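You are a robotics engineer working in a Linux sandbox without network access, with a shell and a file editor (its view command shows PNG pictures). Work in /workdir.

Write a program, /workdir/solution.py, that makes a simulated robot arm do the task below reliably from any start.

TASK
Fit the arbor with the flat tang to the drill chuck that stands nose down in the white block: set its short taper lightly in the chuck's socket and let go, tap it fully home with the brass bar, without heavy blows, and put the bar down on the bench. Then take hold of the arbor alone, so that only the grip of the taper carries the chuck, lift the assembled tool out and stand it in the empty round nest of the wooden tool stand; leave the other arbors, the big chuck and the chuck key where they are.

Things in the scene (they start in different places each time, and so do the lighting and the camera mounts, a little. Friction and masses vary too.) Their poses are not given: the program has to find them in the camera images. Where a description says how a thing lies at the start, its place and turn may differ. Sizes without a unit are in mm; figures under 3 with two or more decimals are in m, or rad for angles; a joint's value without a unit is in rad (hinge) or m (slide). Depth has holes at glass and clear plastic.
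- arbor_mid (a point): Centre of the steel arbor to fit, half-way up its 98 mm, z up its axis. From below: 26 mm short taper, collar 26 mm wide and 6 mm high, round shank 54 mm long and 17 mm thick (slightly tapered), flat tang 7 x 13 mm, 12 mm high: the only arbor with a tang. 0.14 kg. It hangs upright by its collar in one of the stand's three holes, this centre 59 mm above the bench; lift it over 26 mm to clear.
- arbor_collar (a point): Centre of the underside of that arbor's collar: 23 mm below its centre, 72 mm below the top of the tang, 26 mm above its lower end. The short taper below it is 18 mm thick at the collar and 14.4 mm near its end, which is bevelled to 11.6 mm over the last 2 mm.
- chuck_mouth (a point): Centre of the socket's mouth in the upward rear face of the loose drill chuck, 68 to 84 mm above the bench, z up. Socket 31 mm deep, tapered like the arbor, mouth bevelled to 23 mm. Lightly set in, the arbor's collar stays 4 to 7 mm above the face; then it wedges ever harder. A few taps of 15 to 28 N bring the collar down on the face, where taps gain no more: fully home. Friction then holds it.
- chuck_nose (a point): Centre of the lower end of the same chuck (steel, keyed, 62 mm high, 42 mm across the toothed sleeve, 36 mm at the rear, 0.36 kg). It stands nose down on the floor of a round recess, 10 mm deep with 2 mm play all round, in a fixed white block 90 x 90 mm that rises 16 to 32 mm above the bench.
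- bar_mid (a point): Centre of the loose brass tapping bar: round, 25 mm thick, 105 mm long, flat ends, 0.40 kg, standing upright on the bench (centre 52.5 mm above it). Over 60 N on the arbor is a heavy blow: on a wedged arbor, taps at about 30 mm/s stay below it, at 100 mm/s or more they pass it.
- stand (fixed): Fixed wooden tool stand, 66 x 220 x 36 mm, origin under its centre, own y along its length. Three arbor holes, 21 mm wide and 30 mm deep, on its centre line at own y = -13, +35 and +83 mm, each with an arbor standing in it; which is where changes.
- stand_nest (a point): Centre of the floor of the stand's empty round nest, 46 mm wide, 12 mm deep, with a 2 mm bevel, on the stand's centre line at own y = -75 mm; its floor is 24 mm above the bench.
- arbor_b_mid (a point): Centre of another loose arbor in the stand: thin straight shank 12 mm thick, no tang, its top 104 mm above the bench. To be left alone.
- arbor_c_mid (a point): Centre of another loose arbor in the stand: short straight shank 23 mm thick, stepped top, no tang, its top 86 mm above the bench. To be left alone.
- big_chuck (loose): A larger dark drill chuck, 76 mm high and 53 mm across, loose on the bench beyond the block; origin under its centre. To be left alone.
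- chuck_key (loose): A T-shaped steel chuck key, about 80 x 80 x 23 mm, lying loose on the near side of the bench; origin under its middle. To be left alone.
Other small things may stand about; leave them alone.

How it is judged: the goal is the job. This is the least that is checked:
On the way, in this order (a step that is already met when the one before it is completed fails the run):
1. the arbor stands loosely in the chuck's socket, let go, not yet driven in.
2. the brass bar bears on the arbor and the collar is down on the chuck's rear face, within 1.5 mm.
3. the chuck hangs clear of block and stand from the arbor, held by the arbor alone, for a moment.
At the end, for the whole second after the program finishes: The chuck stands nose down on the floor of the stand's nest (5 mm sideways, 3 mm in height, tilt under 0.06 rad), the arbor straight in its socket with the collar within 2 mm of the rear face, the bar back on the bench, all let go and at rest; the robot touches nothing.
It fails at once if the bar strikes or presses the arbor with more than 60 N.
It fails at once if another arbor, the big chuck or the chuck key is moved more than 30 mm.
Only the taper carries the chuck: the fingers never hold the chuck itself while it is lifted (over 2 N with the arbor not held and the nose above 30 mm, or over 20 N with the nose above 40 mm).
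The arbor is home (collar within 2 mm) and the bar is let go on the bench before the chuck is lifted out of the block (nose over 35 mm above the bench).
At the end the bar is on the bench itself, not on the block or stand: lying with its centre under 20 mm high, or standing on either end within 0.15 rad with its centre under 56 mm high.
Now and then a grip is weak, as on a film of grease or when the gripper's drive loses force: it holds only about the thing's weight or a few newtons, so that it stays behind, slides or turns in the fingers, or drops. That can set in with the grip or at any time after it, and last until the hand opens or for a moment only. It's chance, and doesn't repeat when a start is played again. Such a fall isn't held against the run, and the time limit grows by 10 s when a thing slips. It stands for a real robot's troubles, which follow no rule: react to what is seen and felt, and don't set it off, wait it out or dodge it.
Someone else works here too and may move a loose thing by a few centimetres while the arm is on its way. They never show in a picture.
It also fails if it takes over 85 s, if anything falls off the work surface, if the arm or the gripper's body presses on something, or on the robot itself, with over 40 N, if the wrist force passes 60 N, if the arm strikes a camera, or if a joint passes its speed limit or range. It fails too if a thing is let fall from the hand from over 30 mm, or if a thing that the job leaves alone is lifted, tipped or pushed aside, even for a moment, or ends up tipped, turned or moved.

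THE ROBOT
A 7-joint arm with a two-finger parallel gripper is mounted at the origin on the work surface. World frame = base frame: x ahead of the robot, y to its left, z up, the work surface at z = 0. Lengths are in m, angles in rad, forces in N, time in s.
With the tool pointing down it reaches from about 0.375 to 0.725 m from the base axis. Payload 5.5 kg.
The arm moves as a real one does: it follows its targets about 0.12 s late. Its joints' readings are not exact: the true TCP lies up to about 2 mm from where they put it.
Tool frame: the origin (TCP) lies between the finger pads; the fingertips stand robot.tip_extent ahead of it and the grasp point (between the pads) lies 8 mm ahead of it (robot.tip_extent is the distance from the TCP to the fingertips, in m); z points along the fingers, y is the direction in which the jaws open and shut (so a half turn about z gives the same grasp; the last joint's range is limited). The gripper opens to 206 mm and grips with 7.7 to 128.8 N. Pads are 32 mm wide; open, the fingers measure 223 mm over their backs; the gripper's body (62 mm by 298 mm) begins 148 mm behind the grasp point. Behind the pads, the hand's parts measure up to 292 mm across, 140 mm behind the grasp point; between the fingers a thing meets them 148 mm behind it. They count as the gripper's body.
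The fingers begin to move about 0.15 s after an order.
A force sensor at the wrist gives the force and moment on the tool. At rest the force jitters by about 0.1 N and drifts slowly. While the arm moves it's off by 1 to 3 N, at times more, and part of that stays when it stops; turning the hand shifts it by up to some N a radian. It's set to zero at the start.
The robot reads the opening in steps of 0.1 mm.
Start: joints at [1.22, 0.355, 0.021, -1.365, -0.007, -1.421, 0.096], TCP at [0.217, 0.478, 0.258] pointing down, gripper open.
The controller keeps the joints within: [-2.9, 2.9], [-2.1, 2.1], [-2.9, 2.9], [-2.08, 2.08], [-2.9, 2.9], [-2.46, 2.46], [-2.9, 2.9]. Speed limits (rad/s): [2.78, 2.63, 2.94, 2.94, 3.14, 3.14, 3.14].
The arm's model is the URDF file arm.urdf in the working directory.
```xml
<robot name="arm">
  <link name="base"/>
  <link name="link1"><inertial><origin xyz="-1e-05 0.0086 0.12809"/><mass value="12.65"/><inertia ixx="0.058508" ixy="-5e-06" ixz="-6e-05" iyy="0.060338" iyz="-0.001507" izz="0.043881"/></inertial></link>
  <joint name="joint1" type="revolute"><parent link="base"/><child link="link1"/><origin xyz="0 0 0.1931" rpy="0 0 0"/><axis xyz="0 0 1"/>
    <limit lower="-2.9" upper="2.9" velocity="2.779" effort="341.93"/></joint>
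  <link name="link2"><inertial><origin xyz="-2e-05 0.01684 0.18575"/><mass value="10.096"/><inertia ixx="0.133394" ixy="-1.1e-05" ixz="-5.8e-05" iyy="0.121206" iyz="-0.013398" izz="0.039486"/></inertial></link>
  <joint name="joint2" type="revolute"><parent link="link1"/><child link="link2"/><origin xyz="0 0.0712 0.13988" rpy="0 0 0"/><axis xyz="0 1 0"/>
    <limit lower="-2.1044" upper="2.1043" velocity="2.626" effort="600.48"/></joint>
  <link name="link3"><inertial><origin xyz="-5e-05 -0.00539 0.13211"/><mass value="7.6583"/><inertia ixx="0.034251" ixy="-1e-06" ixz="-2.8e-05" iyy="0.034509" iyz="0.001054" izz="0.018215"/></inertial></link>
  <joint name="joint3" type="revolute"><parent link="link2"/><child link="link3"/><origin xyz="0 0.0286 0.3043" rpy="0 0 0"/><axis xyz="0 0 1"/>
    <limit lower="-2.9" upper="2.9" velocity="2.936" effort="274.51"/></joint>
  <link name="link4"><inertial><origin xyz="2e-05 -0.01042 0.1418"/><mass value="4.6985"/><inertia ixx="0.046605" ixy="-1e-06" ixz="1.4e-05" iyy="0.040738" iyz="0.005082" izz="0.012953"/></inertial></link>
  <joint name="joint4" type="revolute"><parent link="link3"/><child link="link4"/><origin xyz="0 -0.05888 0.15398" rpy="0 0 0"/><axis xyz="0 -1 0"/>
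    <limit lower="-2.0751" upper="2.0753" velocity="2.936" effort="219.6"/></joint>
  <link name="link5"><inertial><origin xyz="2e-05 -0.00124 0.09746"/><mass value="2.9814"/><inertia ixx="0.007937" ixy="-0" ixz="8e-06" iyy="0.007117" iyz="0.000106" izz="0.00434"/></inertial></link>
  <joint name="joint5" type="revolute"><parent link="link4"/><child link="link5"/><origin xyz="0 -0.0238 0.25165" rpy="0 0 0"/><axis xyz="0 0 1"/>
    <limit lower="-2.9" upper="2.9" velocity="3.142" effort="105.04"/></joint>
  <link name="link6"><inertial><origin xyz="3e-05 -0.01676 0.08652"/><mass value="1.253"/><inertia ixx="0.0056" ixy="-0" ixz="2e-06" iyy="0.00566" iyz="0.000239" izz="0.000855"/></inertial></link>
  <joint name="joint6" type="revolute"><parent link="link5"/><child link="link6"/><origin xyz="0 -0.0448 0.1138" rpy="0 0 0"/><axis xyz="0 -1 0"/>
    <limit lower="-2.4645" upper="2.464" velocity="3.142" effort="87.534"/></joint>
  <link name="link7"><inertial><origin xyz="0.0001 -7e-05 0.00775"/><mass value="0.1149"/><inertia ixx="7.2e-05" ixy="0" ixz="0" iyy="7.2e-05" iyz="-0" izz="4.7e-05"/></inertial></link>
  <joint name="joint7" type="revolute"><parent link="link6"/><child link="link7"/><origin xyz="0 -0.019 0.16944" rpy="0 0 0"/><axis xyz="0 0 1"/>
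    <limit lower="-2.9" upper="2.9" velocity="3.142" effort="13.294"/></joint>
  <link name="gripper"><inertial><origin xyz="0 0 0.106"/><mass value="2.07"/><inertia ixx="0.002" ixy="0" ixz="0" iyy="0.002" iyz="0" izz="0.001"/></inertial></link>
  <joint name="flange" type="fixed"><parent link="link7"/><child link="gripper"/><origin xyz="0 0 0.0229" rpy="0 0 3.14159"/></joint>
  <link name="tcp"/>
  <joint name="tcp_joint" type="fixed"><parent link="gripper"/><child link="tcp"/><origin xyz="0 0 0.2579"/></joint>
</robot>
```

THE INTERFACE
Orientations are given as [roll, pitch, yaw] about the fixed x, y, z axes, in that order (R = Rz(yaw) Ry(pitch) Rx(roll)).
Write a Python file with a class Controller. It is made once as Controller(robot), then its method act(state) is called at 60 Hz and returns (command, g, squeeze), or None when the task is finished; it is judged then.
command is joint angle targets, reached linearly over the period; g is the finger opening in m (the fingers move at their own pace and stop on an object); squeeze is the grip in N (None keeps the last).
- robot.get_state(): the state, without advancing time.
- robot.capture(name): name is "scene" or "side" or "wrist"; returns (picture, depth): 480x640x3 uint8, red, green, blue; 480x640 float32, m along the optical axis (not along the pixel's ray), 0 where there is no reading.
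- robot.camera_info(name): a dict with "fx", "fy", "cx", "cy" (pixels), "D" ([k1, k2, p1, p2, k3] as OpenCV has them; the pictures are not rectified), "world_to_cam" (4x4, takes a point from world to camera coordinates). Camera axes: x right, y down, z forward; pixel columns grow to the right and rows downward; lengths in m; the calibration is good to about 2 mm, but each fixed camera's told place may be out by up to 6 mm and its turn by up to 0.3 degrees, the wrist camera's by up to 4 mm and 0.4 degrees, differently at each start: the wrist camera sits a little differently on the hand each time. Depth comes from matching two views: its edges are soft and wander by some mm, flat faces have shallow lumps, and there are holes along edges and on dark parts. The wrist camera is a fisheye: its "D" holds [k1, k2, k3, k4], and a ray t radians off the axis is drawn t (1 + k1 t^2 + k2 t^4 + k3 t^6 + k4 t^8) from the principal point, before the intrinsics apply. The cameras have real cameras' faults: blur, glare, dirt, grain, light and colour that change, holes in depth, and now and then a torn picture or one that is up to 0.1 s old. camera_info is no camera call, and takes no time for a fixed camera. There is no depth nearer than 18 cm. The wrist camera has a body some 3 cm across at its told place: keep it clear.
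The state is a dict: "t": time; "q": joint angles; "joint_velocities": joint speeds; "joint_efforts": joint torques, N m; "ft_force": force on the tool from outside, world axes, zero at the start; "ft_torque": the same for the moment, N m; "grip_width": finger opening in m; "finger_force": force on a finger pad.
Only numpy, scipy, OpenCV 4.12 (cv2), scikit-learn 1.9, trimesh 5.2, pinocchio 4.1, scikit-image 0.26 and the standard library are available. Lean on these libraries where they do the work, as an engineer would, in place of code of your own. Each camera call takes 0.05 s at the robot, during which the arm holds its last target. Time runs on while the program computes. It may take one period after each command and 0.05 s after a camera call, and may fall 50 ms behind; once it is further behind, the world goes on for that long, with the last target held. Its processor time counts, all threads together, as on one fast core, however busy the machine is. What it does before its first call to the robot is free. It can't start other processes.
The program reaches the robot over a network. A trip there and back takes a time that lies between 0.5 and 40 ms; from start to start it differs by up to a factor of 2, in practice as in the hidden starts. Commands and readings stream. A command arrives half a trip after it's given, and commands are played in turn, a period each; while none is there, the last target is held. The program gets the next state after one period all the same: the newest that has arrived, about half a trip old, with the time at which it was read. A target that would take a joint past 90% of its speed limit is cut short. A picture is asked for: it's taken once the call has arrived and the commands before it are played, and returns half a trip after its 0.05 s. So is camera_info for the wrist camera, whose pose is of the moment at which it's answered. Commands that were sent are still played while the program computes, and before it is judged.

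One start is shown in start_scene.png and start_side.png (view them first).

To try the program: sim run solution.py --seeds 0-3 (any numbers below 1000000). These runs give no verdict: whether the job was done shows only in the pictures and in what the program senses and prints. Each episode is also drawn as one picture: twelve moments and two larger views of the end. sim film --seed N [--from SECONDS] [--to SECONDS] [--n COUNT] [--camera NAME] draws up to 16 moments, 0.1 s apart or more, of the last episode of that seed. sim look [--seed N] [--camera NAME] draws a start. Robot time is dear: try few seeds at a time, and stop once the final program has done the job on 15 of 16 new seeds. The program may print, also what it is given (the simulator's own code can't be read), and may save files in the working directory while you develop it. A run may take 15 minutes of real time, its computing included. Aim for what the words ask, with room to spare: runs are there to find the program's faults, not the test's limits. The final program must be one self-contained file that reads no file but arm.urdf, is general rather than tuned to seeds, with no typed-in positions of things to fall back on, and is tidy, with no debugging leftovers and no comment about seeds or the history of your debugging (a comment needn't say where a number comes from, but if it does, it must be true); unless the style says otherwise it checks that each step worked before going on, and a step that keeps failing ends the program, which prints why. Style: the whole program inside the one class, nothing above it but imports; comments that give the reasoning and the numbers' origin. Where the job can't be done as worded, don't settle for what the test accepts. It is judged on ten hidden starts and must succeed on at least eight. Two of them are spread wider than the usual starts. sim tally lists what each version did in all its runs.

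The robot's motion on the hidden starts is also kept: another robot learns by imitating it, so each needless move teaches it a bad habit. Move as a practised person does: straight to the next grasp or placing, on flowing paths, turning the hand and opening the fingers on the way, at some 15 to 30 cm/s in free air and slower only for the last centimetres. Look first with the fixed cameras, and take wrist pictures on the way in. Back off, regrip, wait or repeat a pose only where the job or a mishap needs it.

View /workdir/start_scene.png

View /workdir/start_side.png

```bash
cd /workdir; ls -la; sim --help; sim run --help; sim film --help; sim look --help; nproc; python3 --version
```

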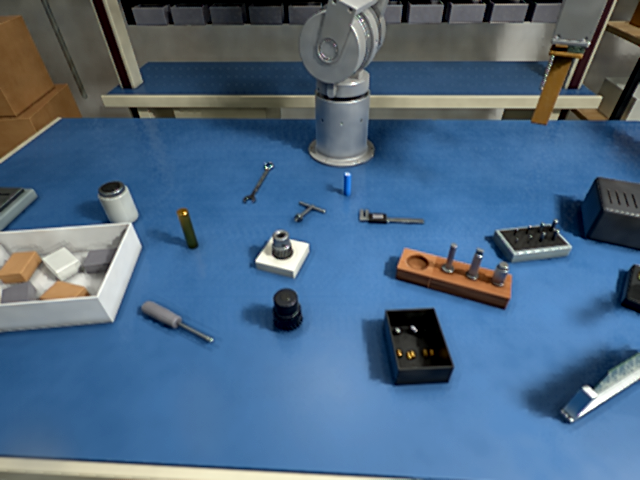

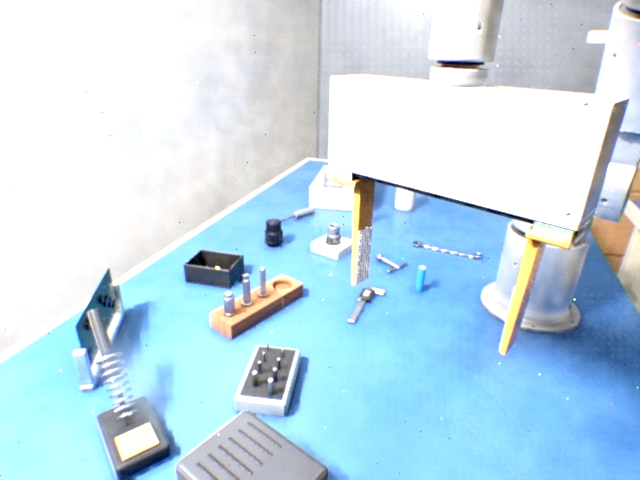

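```text
total 660
drwxr-xr-x  3 agent agent   4096 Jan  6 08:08 .
drwxr-xr-x 23 root  root    4096 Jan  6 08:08 ..
-rw-r--r--  1 agent agent   3490 Jan  1  1970 arm.urdf
drwxr-xr-x  2 agent agent   4096 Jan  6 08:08 pics
-rw-r--r--  1 agent agent 364283 Jan  1  1970 start_scene.png
-rw-r--r--  1 agent agent 291129 Jan  1  1970 start_side.png
usage: sim [-h] {run,look,film,tally} ...

positional arguments:
  {run,look,film,tally}

options:
  -h, --help            show this help message and exit
usage: sim run [-h] [--seeds SEEDS] [--film] program

positional arguments:
  program

options:
  -h, --help     show this help message and exit
  --seeds SEEDS
  --film
usage: sim film [-h] [--seed SEED] [--from START] [--to STOP] [--n N]
                [--camera CAMERA]

options:
  -h, --help       show this help message and exit
  --seed SEED
  --from START
  --to STOP
  --n N
  --camera CAMERA
usage: sim look [-h] [--seed SEED] [--camera CAMERA]

options:
  -h, --help       show this help message and exit
  --seed SEED
  --camera CAMERA
4
Python 3.13.15
```

```bash
cd /workdir; mkdir -p dev data; cat arm.urdf | head -5; ls pics; cat > dev/probe0.py <<'E'
import numpy as np, pickle, time, os
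class Controller:
    def __init__(s, robot):
        s.r=robot
        d={'state':robot.get_state(),'tip':robot.tip_extent}
        print([a for a in dir(robot) if not a.startswith('_')])
        for n in ['scene','side','wrist']:
            d[n]=[robot.capture(n) for _ in range(3)]
            d[n+'_info']=robot.camera_info(n)
            print(n,d[n+'_info'])
        print(d['state'],d['tip'], robot.get_state()['t'])
        k=len([f for f in os.listdir('data') if f.startswith('p0_')])
        pickle.dump(d,open(f'data/p0_{k}_{os.getpid()}_{int(time.time()*1000)%100000}.pkl','wb'))
    def act(s,st): return None
E
time sim run dev/probe0.py --seeds 0; ls data pics; sim tally
```

```bash
cd /workdir; for s in 1 2 3 4 5 6; do sim look --seed $s; done; ls pics
```

```text
<robot name="arm">
  <link name="base"/>
  <link name="link1"><inertial><origin xyz="-1e-05 0.0086 0.12809"/><mass value="12.65"/><inertia ixx="0.058508" ixy="-5e-06" ixz="-6e-05" iyy="0.060338" iyz="-0.001507" izz="0.043881"/></inertial></link>
  <joint name="joint1" type="revolute"><parent link="base"/><child link="link1"/><origin xyz="0 0 0.1931" rpy="0 0 0"/><axis xyz="0 0 1"/>
    <limit lower="-2.9" upper="2.9" velocity="2.779" effort="341.93"/></joint>
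seed 0: ran (2.13 s)
  peaks (forces smoothed over 0.04 s; joint_speed as a share of its limit): {'wrist_N': 0.09, 'joint_speed': 0.0}
  printed:
    ['IKError', 'camera_info', 'capture', 'get_state', 'tip_extent']
    scene {'fx': 382.3, 'fy': 382.3, 'cx': 320.9, 'cy': 238.3, 'D': array([0., 0., 0., 0., 0.]), 'world_to_cam': array([[-0.07801485,  0.99693074,  0.00654138,  0.06480514],
           [ 0.67692743,  0.05778768, -0.73377779, -0.30235597],
           [-0.73190364, -0.05281752, -0.67935806,  1.27552394],
           [ 0.        ,  0.        ,  0.        ,  1.        ]])}
    side {'fx': 434.88, 'fy': 434.32, 'cx': 322.87, 'cy': 239.47, 'D': array([-5.412e-02,  6.110e-02, -9.800e-04, -9.000e-05, -2.060e-02]), 'world_to_cam': array([[-0.93887186, -0.34382784,  0.0173797 ,  0.49319643],
           [-0.15073208,  0.36515968, -0.91866112,  0.16234603],
           [ 0.3095149 , -0.86512475, -0.39466403,  0.97893556],
           [ 0.        ,  0.        ,  0.        ,  1.        ]])}
    wrist {'fx': 265.145, 'fy': 265.475, 'cx': 315.96, 'cy': 238.75, 'D': array([-1.84e-02, -1.22e-03, -1.33e-03,  4.00e-05]), 'world_to_cam': array([[ 0.91102719, -0.41234476, -0.00112655, -0.0029609 ],
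           [-0.40462935, -0.89450031,  0.19011651,  0.49056308],
           [-0.07940124, -0.17274548, -0.98176089,  0.6011522 ],
           [ 0.        ,  0.        ,  0.        ,  1.        ]])}
    {'t': 0.0, 'q': array([ 1.21949505,  0.35517281,  0.02126691, -1.36592385, -0.00733338,
           -1.42151259,  0.09550893]), 'joint_velocities': array([-0.00070385, -0.00034611, -0.00052565,  0.00037416,  0.00018819,
            0.00045364,  0.00027458]), 'joint_efforts': array([-2.79182714e-02, -7.36173547e+01, -3.60639686e+00,  3.78668903e+01,
           -2.11544361e+00,  1.30502557e-02,  2.62903978e-02]), 'ft_force': array([0., 0., 0.]), 'ft_torque': array([-0.00448017, -0.00289794, -0.00673888]), 'finger_force': 0.0, 'grip_width': 0.20561000000000001} 0.019 0.8083
1 run
data:
p0_0_946_59619.pkl

pics:
version 1, dev/probe0.py: 1 runs, on seeds 0; peak wrist force 0 N, highest fall 0 mm, largest shift of a thing to be left alone 0 mm
The program as it stands hasn't run.

real	0m6.966s
user	0m0.028s
sys	0m0.004s
```

```text
picture: /workdir/pics/look_1.png
picture: /workdir/pics/look_2.png
picture: /workdir/pics/look_3.png
picture: /workdir/pics/look_4.png
picture: /workdir/pics/look_5.png
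picture: /workdir/pics/look_6.png
look_1.png
look_2.png
look_3.png
look_4.png
look_5.png
look_6.png
```

```bash
cd /workdir; python3 -c "
import cv2,numpy as np
ims=[cv2.imread(f'pics/look_{i}.png') for i in range(1,7)]
print(ims[0].shape)
cv2.imwrite('pics/m.png',np.vstack([np.hstack(ims[:3]),np.hstack(ims[3:])]))
import pickle,glob
d=pickle.load(open(glob.glob('data/p0*')[0],'rb'))
rows=[]
for n in ['scene','side','wrist']:
    im,de=d[n][0]
    dd=cv2.applyColorMap(np.clip(de/1.6*255,0,255).astype('uint8'),cv2.COLORMAP_TURBO); dd[de==0]=0
    rows.append(np.vstack([im[...,::-1],dd]))
cv2.imwrite('pics/d.png',np.hstack(rows))
"
```

View /workdir/pics/m.png

View /workdir/pics/d.png

```text
(480, 640, 3)
```

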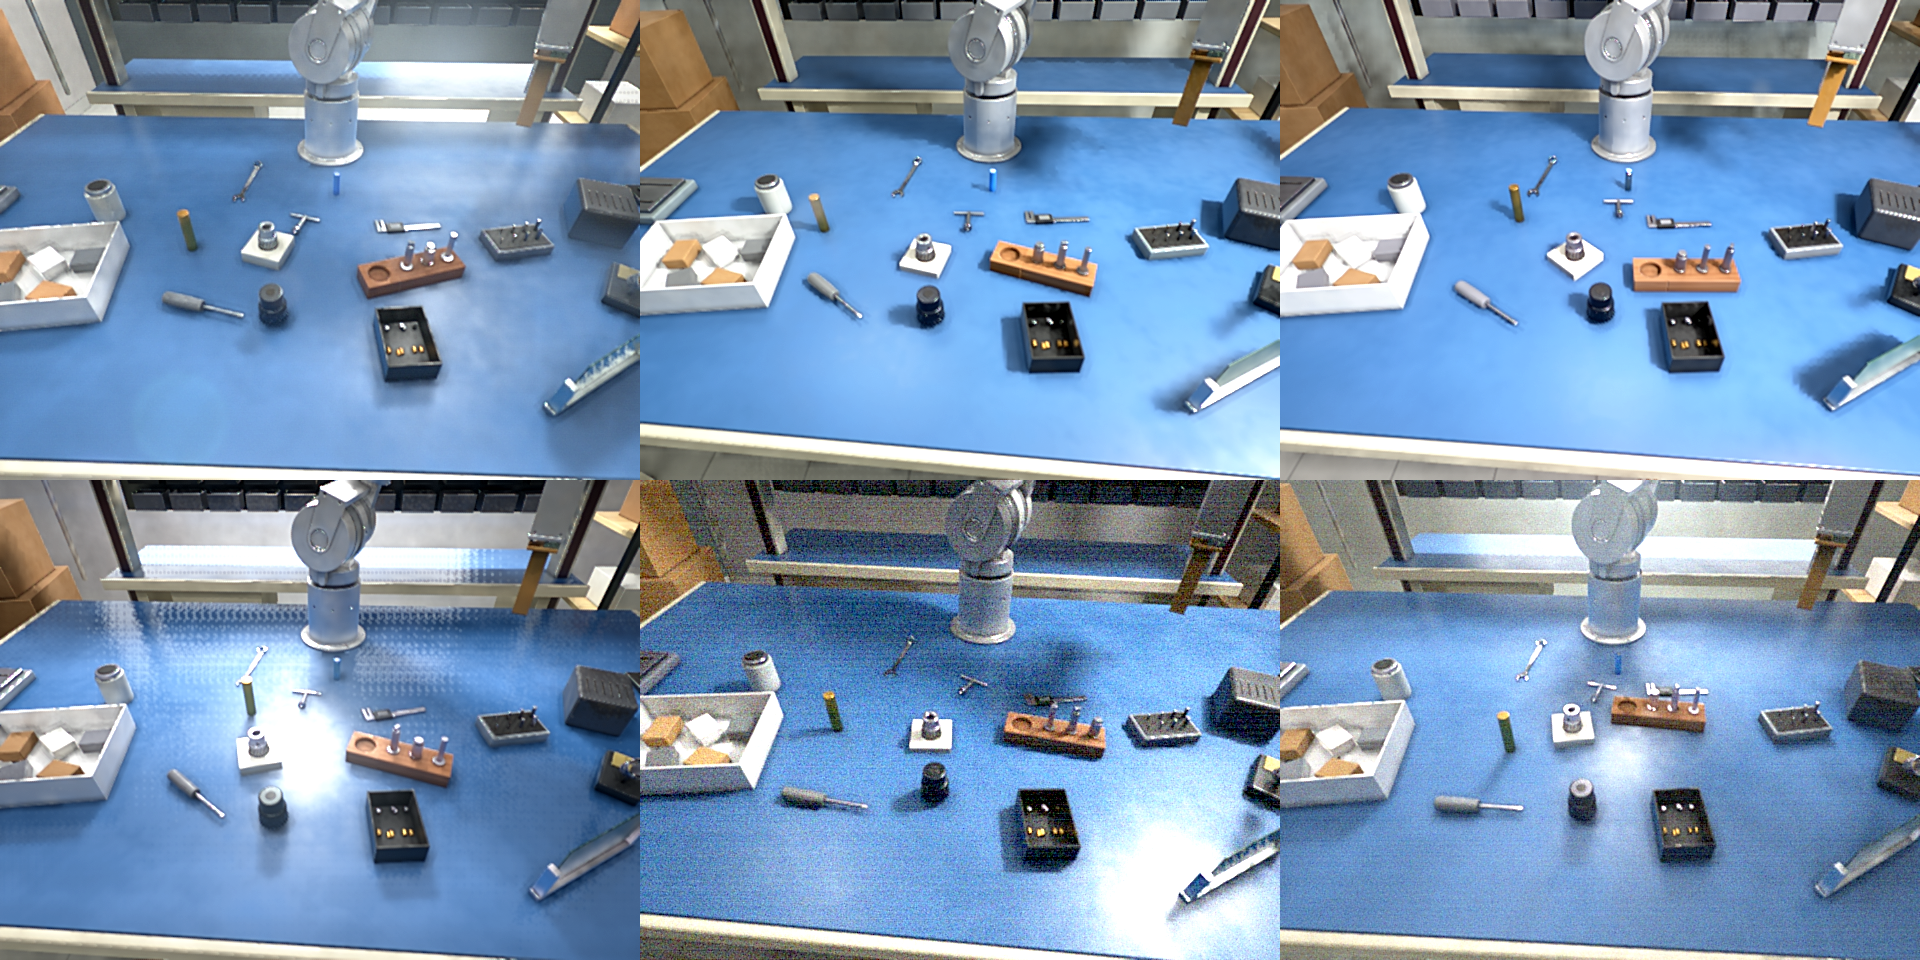

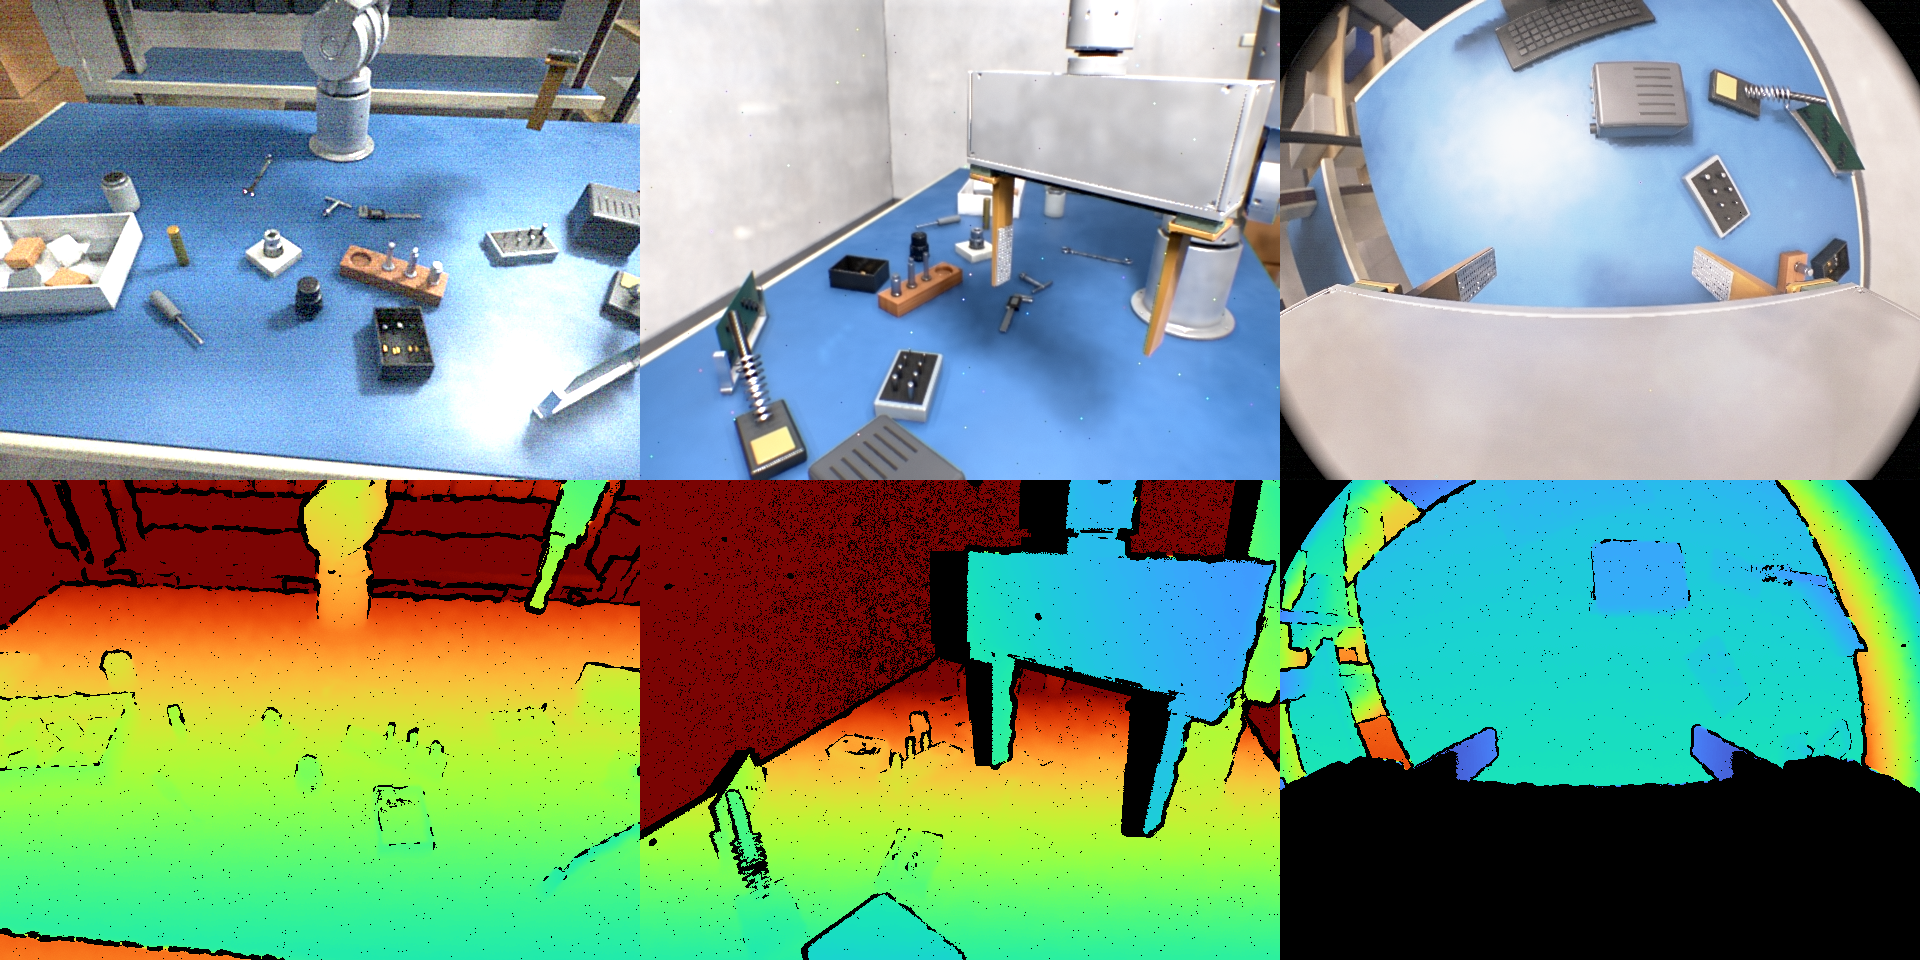

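```bash
cd /workdir; cat > dev/util.py <<'E'
import numpy as np, cv2, pickle, glob, pinocchio as pin
model=pin.buildModelFromUrdf('/workdir/arm.urdf'); data=model.createData(); fid=model.getFrameId('tcp')
def fk(q):
    pin.framesForwardKinematics(model,data,np.asarray(q)); return data.oMf[fid].homogeneous.copy()
def rays(info,fish):
    K=np.array([[info['fx'],0,info['cx']],[0,info['fy'],info['cy']],[0,0,1]])
    uv=np.stack(np.meshgrid(np.arange(640.),np.arange(480.)),-1).reshape(-1,1,2)
    xy=cv2.fisheye.undistortPoints(uv,K,np.array(info['D'])) if fish else cv2.undistortPoints(uv,K,np.array(info['D']))
    return np.concatenate([xy.reshape(480,640,2),np.ones((480,640,1))],-1)
def cloud(de,info,fish,T=None):
    T=np.linalg.inv(info['world_to_cam']) if T is None else T
    return (rays(info,fish)*de[...,None])@T[:3,:3].T+T[:3,3]
def top(P,im,ok,x=(0.2,0.9),y=(-0.5,0.45),res=0.001,zmax=0.12,r=1):
    p=P[ok]; c=im[ok]; o=np.argsort(p[:,2]); p=p[o]; c=c[o]
    H,W=int((x[1]-x[0])/res),int((y[1]-y[0])/res)
    i=((p[:,0]-x[0])/res).astype(int); j=((p[:,1]-y[0])/res).astype(int)
    m=(i>=0)&(i<H-r)&(j>=0)&(j<W-r)&(p[:,2]<0.2)
    A=np.zeros((H,W,3),'uint8'); B=A.copy()
    col=cv2.applyColorMap(np.clip((p[:,2]+0.01)/(zmax+0.01)*255,0,255).astype('uint8')[:,None],cv2.COLORMAP_TURBO)[:,0]
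    for a in range(r+1):
        for b in range(r+1):
            A[i[m]+a,j[m]+b]=c[m][:,::-1]; B[i[m]+a,j[m]+b]=col[m]
    return A,B
E
cat > dev/a.py <<'E'
import sys; sys.path.insert(0,'dev')
from util import *
np.set_printoptions(precision=4,suppress=True)
d=pickle.load(open(glob.glob('data/p0*')[0],'rb'))
T=fk(d['state']['q']); print(T)
print(np.linalg.inv(T)@np.linalg.inv(d['wrist_info']['world_to_cam']))
out=[]
for n in ['scene','side']:
    print(np.linalg.inv(d[n+'_info']['world_to_cam'])[:3,3])
    im,de=d[n][0]
    P=cloud(de,d[n+'_info'],False)
    out.append(np.hstack(top(P,im,de>0)))
    print(np.nanstd([np.where(x[1]>0,x[1],np.nan)[300:400,50:150] for x in d[n]],0).mean())
cv2.imwrite('pics/t.png',np.vstack(out))
E
python3 dev/a.py
```

View /workdir/pics/t.png

```text
[[ 0.413   0.9107 -0.0004  0.2166]
 [ 0.9107 -0.413  -0.0008  0.4778]
 [-0.0009 -0.0001 -1.      0.2571]
 [ 0.      0.      0.      1.    ]]
[[ 0.0007 -0.9819 -0.1892  0.071 ]
 [ 1.      0.0009 -0.0009  0.0031]
 [ 0.0011 -0.1892  0.9819 -0.2399]
 [ 0.      0.      0.      1.    ]]
[1.1433 0.0202 0.6443]
0.0010827287
[0.1845 0.9572 0.5269]
nan
numpy/lib/_nanfunctions_impl.py:2015: RuntimeWarning: Degrees of freedom <= 0 for slice.
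  var = nanvar(a, axis=axis, dtype=dtype, out=out, ddof=ddof,
```

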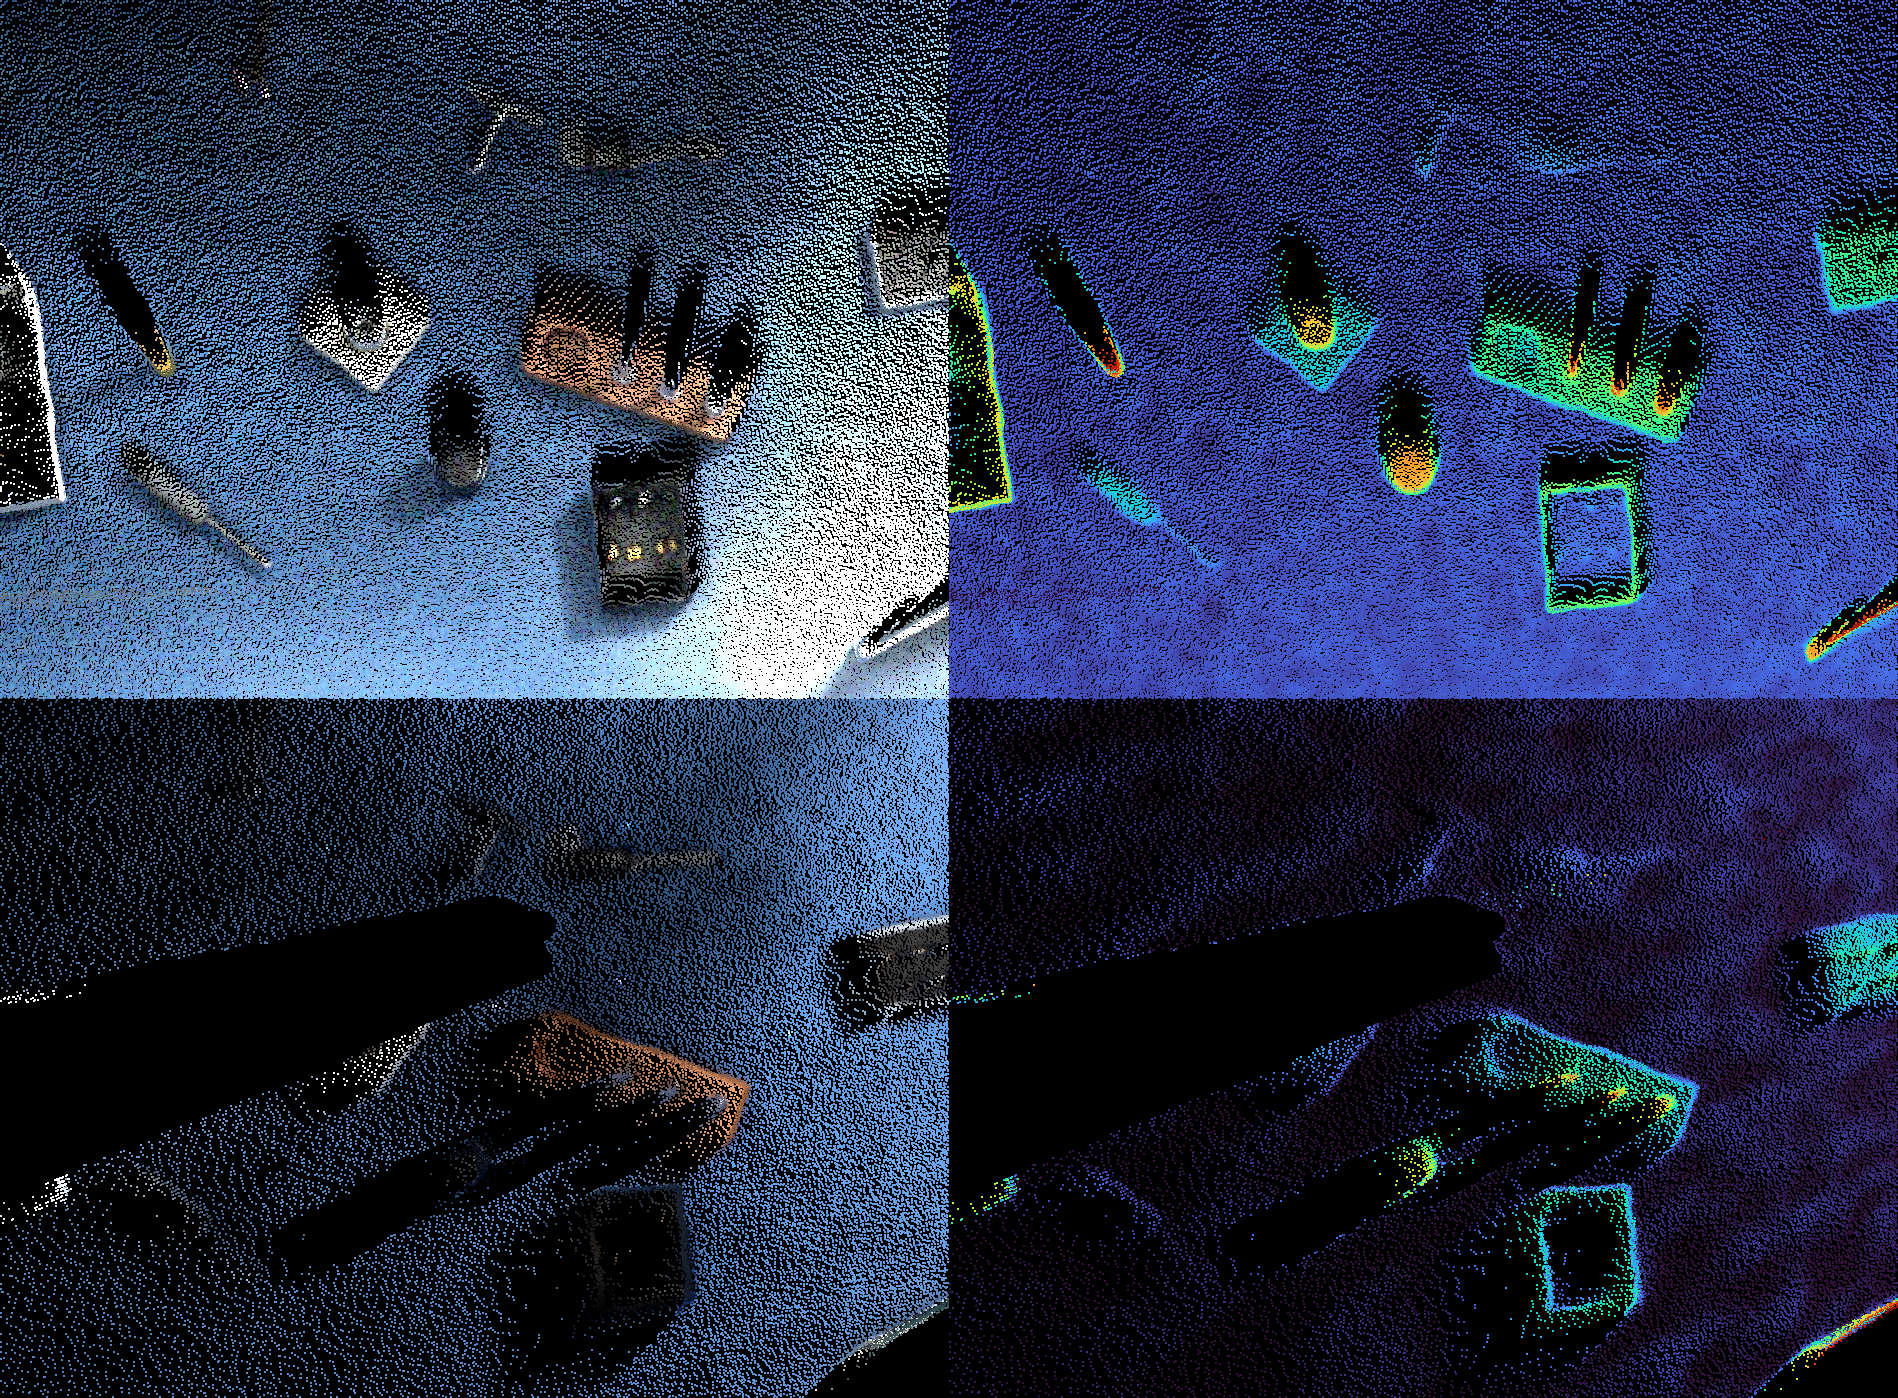

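```bash
cd /workdir; cat > dev/base.py <<'E'
import numpy as np, cv2, pinocchio as pin, pickle, time, os
from scipy import ndimage
class Base:
    DT=1/60
    def __init__(s, robot):
        cv2.setNumThreads(1)
        s.model=pin.buildModelFromUrdf('arm.urdf'); s.data=s.model.createData(); s.fid=s.model.getFrameId('tcp')
        s.r=robot
        s.st=robot.get_state(); s.q=s.st['q'].copy()
        T=s.fk(s.q); s.pos=T[:3,3].copy(); s.yaw=np.arctan2(T[1,0],T[0,0]); s.g=0.2; s.sq=30
        s.log={'st':[], 'pics':[], 'info':{n:robot.camera_info(n) for n in ('scene','side','wrist')},'st0':s.st}
        s.tag=''
        s.gen=s.run()
    def fk(s,q):
        pin.framesForwardKinematics(s.model,s.data,q); return s.data.oMf[s.fid].homogeneous.copy()
    def ik(s,p,yaw,q):
        c,n=np.cos(yaw),np.sin(yaw); R=np.array([[c,n,0],[n,-c,0],[0,0,-1.]])
        q=q.copy()
        for _ in range(3):
            T=s.fk(q); e=np.r_[p-T[:3,3],pin.log3(R@T[:3,:3].T)]
            J=pin.computeFrameJacobian(s.model,s.data,q,s.fid,pin.LOCAL_WORLD_ALIGNED)
            Ji=J.T@np.linalg.inv(J@J.T+1e-6*np.eye(6))
            z=np.zeros(7); z[2]=-0.01*q[2]
            q+=Ji@e+z-Ji@(J@z)
        return q
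    def act(s,st):
        s.st=st
        try: next(s.gen)
        except StopIteration:
            pickle.dump(s.log,open(f'data/{s.name}_{int(time.time()*10)%10000000}.pkl','wb')); return None
        s.q=s.ik(s.pos,s.yaw,s.q)
        s.log['st'].append(dict(st,cmd=s.pos.copy(),p=s.fk(st['q'])[:3,3],tag=s.tag,g=s.g))
        return s.q,s.g,s.sq
    def pic(s,n,tag):
        a=s.r.get_state(); im,de=s.r.capture(n); b=s.r.get_state()
        s.log['pics'].append(dict(n=n,tag=tag,im=im,de=de,a=a,b=b)); return im,de
    def go(s,p,yaw=None,v=0.25):
        p=np.array(p,float); p0=s.pos.copy(); y0=s.yaw; yaw=y0 if yaw is None else yaw
        n=int(60*max(0.3,1.5*np.linalg.norm(p-p0)/v,abs(yaw-y0)/1.0))
        for i in range(1,n+1):
            u=i/n; u=u*u*(3-2*u); s.pos=p0+(p-p0)*u; s.yaw=y0+(yaw-y0)*u; yield
    def wait(s,t):
        for _ in range(int(t*60)): yield
    def F(s): return s.st['ft_force']
    def P(s): return s.fk(s.st['q'])[:3,3]

def survey(im,de,info):
    T=np.linalg.inv(info['world_to_cam'])
    v,u=np.nonzero(de>0); z=de[v,u]
    P=np.c_[(u-info['cx'])/info['fx']*z,(v-info['cy'])/info['fy']*z,z]@T[:3,:3].T+T[:3,3]
    C=cv2.GaussianBlur(im,(0,0),1)[v,u].astype(float)
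    r=np.hypot(P[:,0],P[:,1]); m=(r>0.25)&(r<0.85)&(P[:,0]>0.15)&(P[:,2]<0.14)&(P[:,2]>-0.03); P=P[m];C=C[m]
    A=np.c_[P[:,:2],np.ones(len(P))]; k=np.zeros(3)
    for tol in (0.02,0.008,0.004):
        m=abs(P[:,2]-A@k)<tol; k=np.linalg.lstsq(A[m][::10],P[m,2][::10],rcond=None)[0]
    P[:,2]-=A@k
    warm=(C[:,0]-C[:,2])/(C.sum(1)+1)
    from sklearn.cluster import DBSCAN
    def clusters(m,eps,n):
        p=P[m]; l=DBSCAN(eps=eps,min_samples=n).fit_predict(p[:,:2]); return [p[l==i] for i in range(l.max()+1)]
    best=None
    for p in clusters((warm>0.06)&(abs(P[:,2]-0.034)<0.008),0.012,6):
        c,wh,a=cv2.minAreaRect((p[:,:2]*1000).astype('f4'))
        e=abs(max(wh)-220)+abs(min(wh)-66)
        if best is None or e<best[0]: best=(e,np.array(c)/1000,np.radians(a)+(np.pi/2 if wh[1]>wh[0] else 0),wh)
    _,c,a,wh=best; ax=np.array([np.cos(a),np.sin(a)]); nx=np.array([ax[1],-ax[0]])
    on=(abs((P[:,:2]-c)@ax)<0.115)&(abs((P[:,:2]-c)@nx)<0.04)
    hi=P[on&(P[:,2]>0.06)]
    if ((hi[:,:2]-c)@ax).mean()<0: ax=-ax
    out=dict(c=c,ax=ax,wh=wh,k=k); ar=[]
    for y in (-0.013,0.035,0.083):
        p=hi[np.linalg.norm(hi[:,:2]-c-ax*y,axis=1)<0.02]; ar.append((len(p),int((p[:,2]>0.088).sum()),round(float(p[:,2].max()),4)))
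    out['ar']=ar; out['hole']=c+ax*(-0.013,0.035,0.083)[int(np.argmax([x[1] for x in ar]))]
    for p in clusters((P[:,2]>0.055)&~on,0.007,5):
        top=np.percentile(p[:,2],95); t=p[p[:,2]>top-0.008]; xy=np.median(t[:,:2],0)
        d=np.linalg.norm(P[:,:2]-xy,axis=1); ring=P[(d>0.03)&(d<0.043),2]
        if len(ring)<5: continue
        ring=np.median(ring); ext=np.percentile(np.linalg.norm(p[:,:2]-xy,axis=1),90); w=np.median(warm[(d<0.02)&(P[:,2]>0.05)])
        if ext<0.03 and 0.06<top<0.092 and 0.01<ring<0.038: out['chuck']=np.r_[xy,ring+0.052]; out['ctop']=top
        if ext<0.024 and 0.092<top<0.115 and ring<0.01 and w>0.03: out['bar']=np.r_[xy,top]
    return out
E
cat > dev/p1_tail.py <<'E'
class Controller(Base):
    name='p1'
    def run(s):
        im,de=s.pic('scene','start'); s.pic('scene','start'); s.pic('wrist','start')
        o=survey(im,de,s.log['info']['scene']); print(o); s.log['o']=o
        yaw=np.arctan2(o['ax'][1],o['ax'][0])
        s.g=0.06
        yield from s.go(np.r_[o['hole'],0.2],yaw)
        s.pic('wrist','arb_moving')
        yield from s.wait(0.4); s.pic('wrist','arb200')
        yield from s.go(np.r_[o['hole'],0.14]); yield from s.wait(0.4); s.pic('wrist','arb140')
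        yield from s.go(np.r_[o['hole'],0.2]);
        yield from s.go(np.r_[o['chuck'][:2],0.2]); yield from s.wait(0.4); s.pic('wrist','chk200');s.pic('scene','chk')
        yield from s.go(np.r_[o['chuck'][:2],0.13]); yield from s.wait(0.4); s.pic('wrist','chk130')
        yield from s.go(np.r_[o['chuck'][:2],0.2]);
        yield from s.go(np.r_[o['bar'][:2],0.18]); yield from s.wait(0.4); s.pic('wrist','bar180'); s.pic('scene','bar')
        s.g=0; yield from s.wait(1); s.pic('wrist','shut')
E
cat dev/base.py dev/p1_tail.py | sed 's/^from scipy import ndimage/from sklearn.cluster import DBSCAN/' > dev/p1.py
python3 -c "
import sys; sys.path.insert(0,'dev')
from base import *
import glob
d=pickle.load(open(glob.glob('data/p0*')[0],'rb'))
for i in range(3): print(survey(*d['scene'][i],d['scene_info']))
" && sim run dev/p1.py --seeds 1-3
```

```text
{'c': array([0.57356842, 0.13414198]), 'ax': array([0.32936792, 0.94420166]), 'wh': (220.1345977783203, 75.6305160522461), 'k': array([-0.00373198,  0.00351394,  0.00629281]), 'ar': [(65, 11, 0.0959), (103, 23, 0.0999), (112, 0, 0.0848)], 'hole': array([0.5850963 , 0.16718904]), 'chuck': array([ 0.53185263, -0.13430088,  0.0736531 ]), 'ctop': np.float64(0.07167516350565568), 'bar': array([ 0.56606326, -0.33567186,  0.10479604])}
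{'c': array([0.57279266, 0.13475253]), 'ax': array([0.33700808, 0.94150176]), 'wh': (219.21630859375, 78.59037017822266), 'k': array([-0.00393909,  0.00358973,  0.00648153]), 'ar': [(62, 12, 0.0969), (103, 31, 0.0988), (116, 0, 0.087)], 'hole': array([0.58458795, 0.16770509]), 'bar': array([ 0.5670243 , -0.33758958,  0.10402101]), 'chuck': array([ 0.53223297, -0.13524472,  0.07278356]), 'ctop': np.float64(0.07141766823326007)}
{'c': array([0.57316504, 0.13523373]), 'ax': array([0.33811635, 0.94110431]), 'wh': (220.1119842529297, 76.76677703857422), 'k': array([-0.0037594 ,  0.00364612,  0.00637721]), 'ar': [(64, 10, 0.0937), (98, 20, 0.0976), (103, 0, 0.0844)], 'hole': array([0.58499911, 0.16817239]), 'bar': array([ 0.56661144, -0.33527082,  0.10525779]), 'chuck': array([ 0.69046315, -0.48747446,  0.08533341]), 'ctop': np.float64(0.06090454232023913)}
seed 1: ran (12.6 s, 0.12 s of it while the program computed)
  peaks (forces smoothed over 0.04 s; joint_speed as a share of its limit): {'wrist_N': 4.06, 'joint_speed': 0.28}
  printed:
    {'c': array([0.56937543, 0.17836737]), 'ax': array([-0.30491763,  0.95237873]), 'wh': (72.87578582763672, 221.54623413085938), 'k': array([ 0.00102255,  0.00323322, -0.0033301 ]), 'ar': [(101, 22, 0.0979), (96, 0, 0.0839), (52, 8, 0.0952)], 'hole': array([0.57333936, 0.16598645]), 'chuck': array([ 0.5091912 , -0.13605713,  0.07967313]), 'ctop': np.float64(0.0765557095818153), 'bar': array([ 0.49893419, -0.31772678,  0.10302715])}
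seed 2: ran (13.32 s, 0.13 s of it while the program computed)
  peaks (forces smoothed over 0.04 s; joint_speed as a share of its limit): {'wrist_N': 4.1, 'joint_speed': 0.18}; upsets: ['bar was moved 19 mm at 9.8 s']
  printed:
    {'c': array([0.56632141, 0.14154279]), 'ax': array([0.28443843, 0.95869431]), 'wh': (219.34011840820312, 78.10733795166016), 'k': array([ 0.00077191,  0.00566502, -0.00287369]), 'ar': [(101, 0, 0.0878), (117, 32, 0.1018), (48, 8, 0.0941)], 'hole': array([0.57627676, 0.17509709]), 'chuck': array([ 0.5498814 , -0.12092882,  0.07027634]), 'ctop': np.float64(0.06588400292938895), 'bar': array([ 0.45767041, -0.3949391 ,  0.10148638])}
seed 3: ran (12.75 s, 0.17 s of it while the program computed)
  peaks (forces smoothed over 0.04 s; joint_speed as a share of its limit): {'wrist_N': 4.09, 'joint_speed': 0.23}; upsets: ['bar was moved 25 mm at 6.4 s']
  printed:
    {'c': array([0.59080225, 0.14740073]), 'ax': array([-0.06704718,  0.99774981]), 'wh': (75.66907501220703, 220.62928771972656), 'k': array([ 0.00199209, -0.00185185, -0.00265497]), 'ar': [(110, 0, 0.0834), (78, 17, 0.0991), (97, 17, 0.0954)], 'hole': array([0.58845559, 0.18232197]), 'bar': array([ 0.41592207, -0.25403394,  0.09973377]), 'chuck': array([ 0.54913568, -0.09574195,  0.07104787]), 'ctop': np.float64(0.07343566445853254)}
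seed 1 drawn, picture: /workdir/pics/film_4_1.png
seed 2 drawn, picture: /workdir/pics/film_4_2.png
seed 3 drawn, picture: /workdir/pics/film_4_3.png
3 run
```

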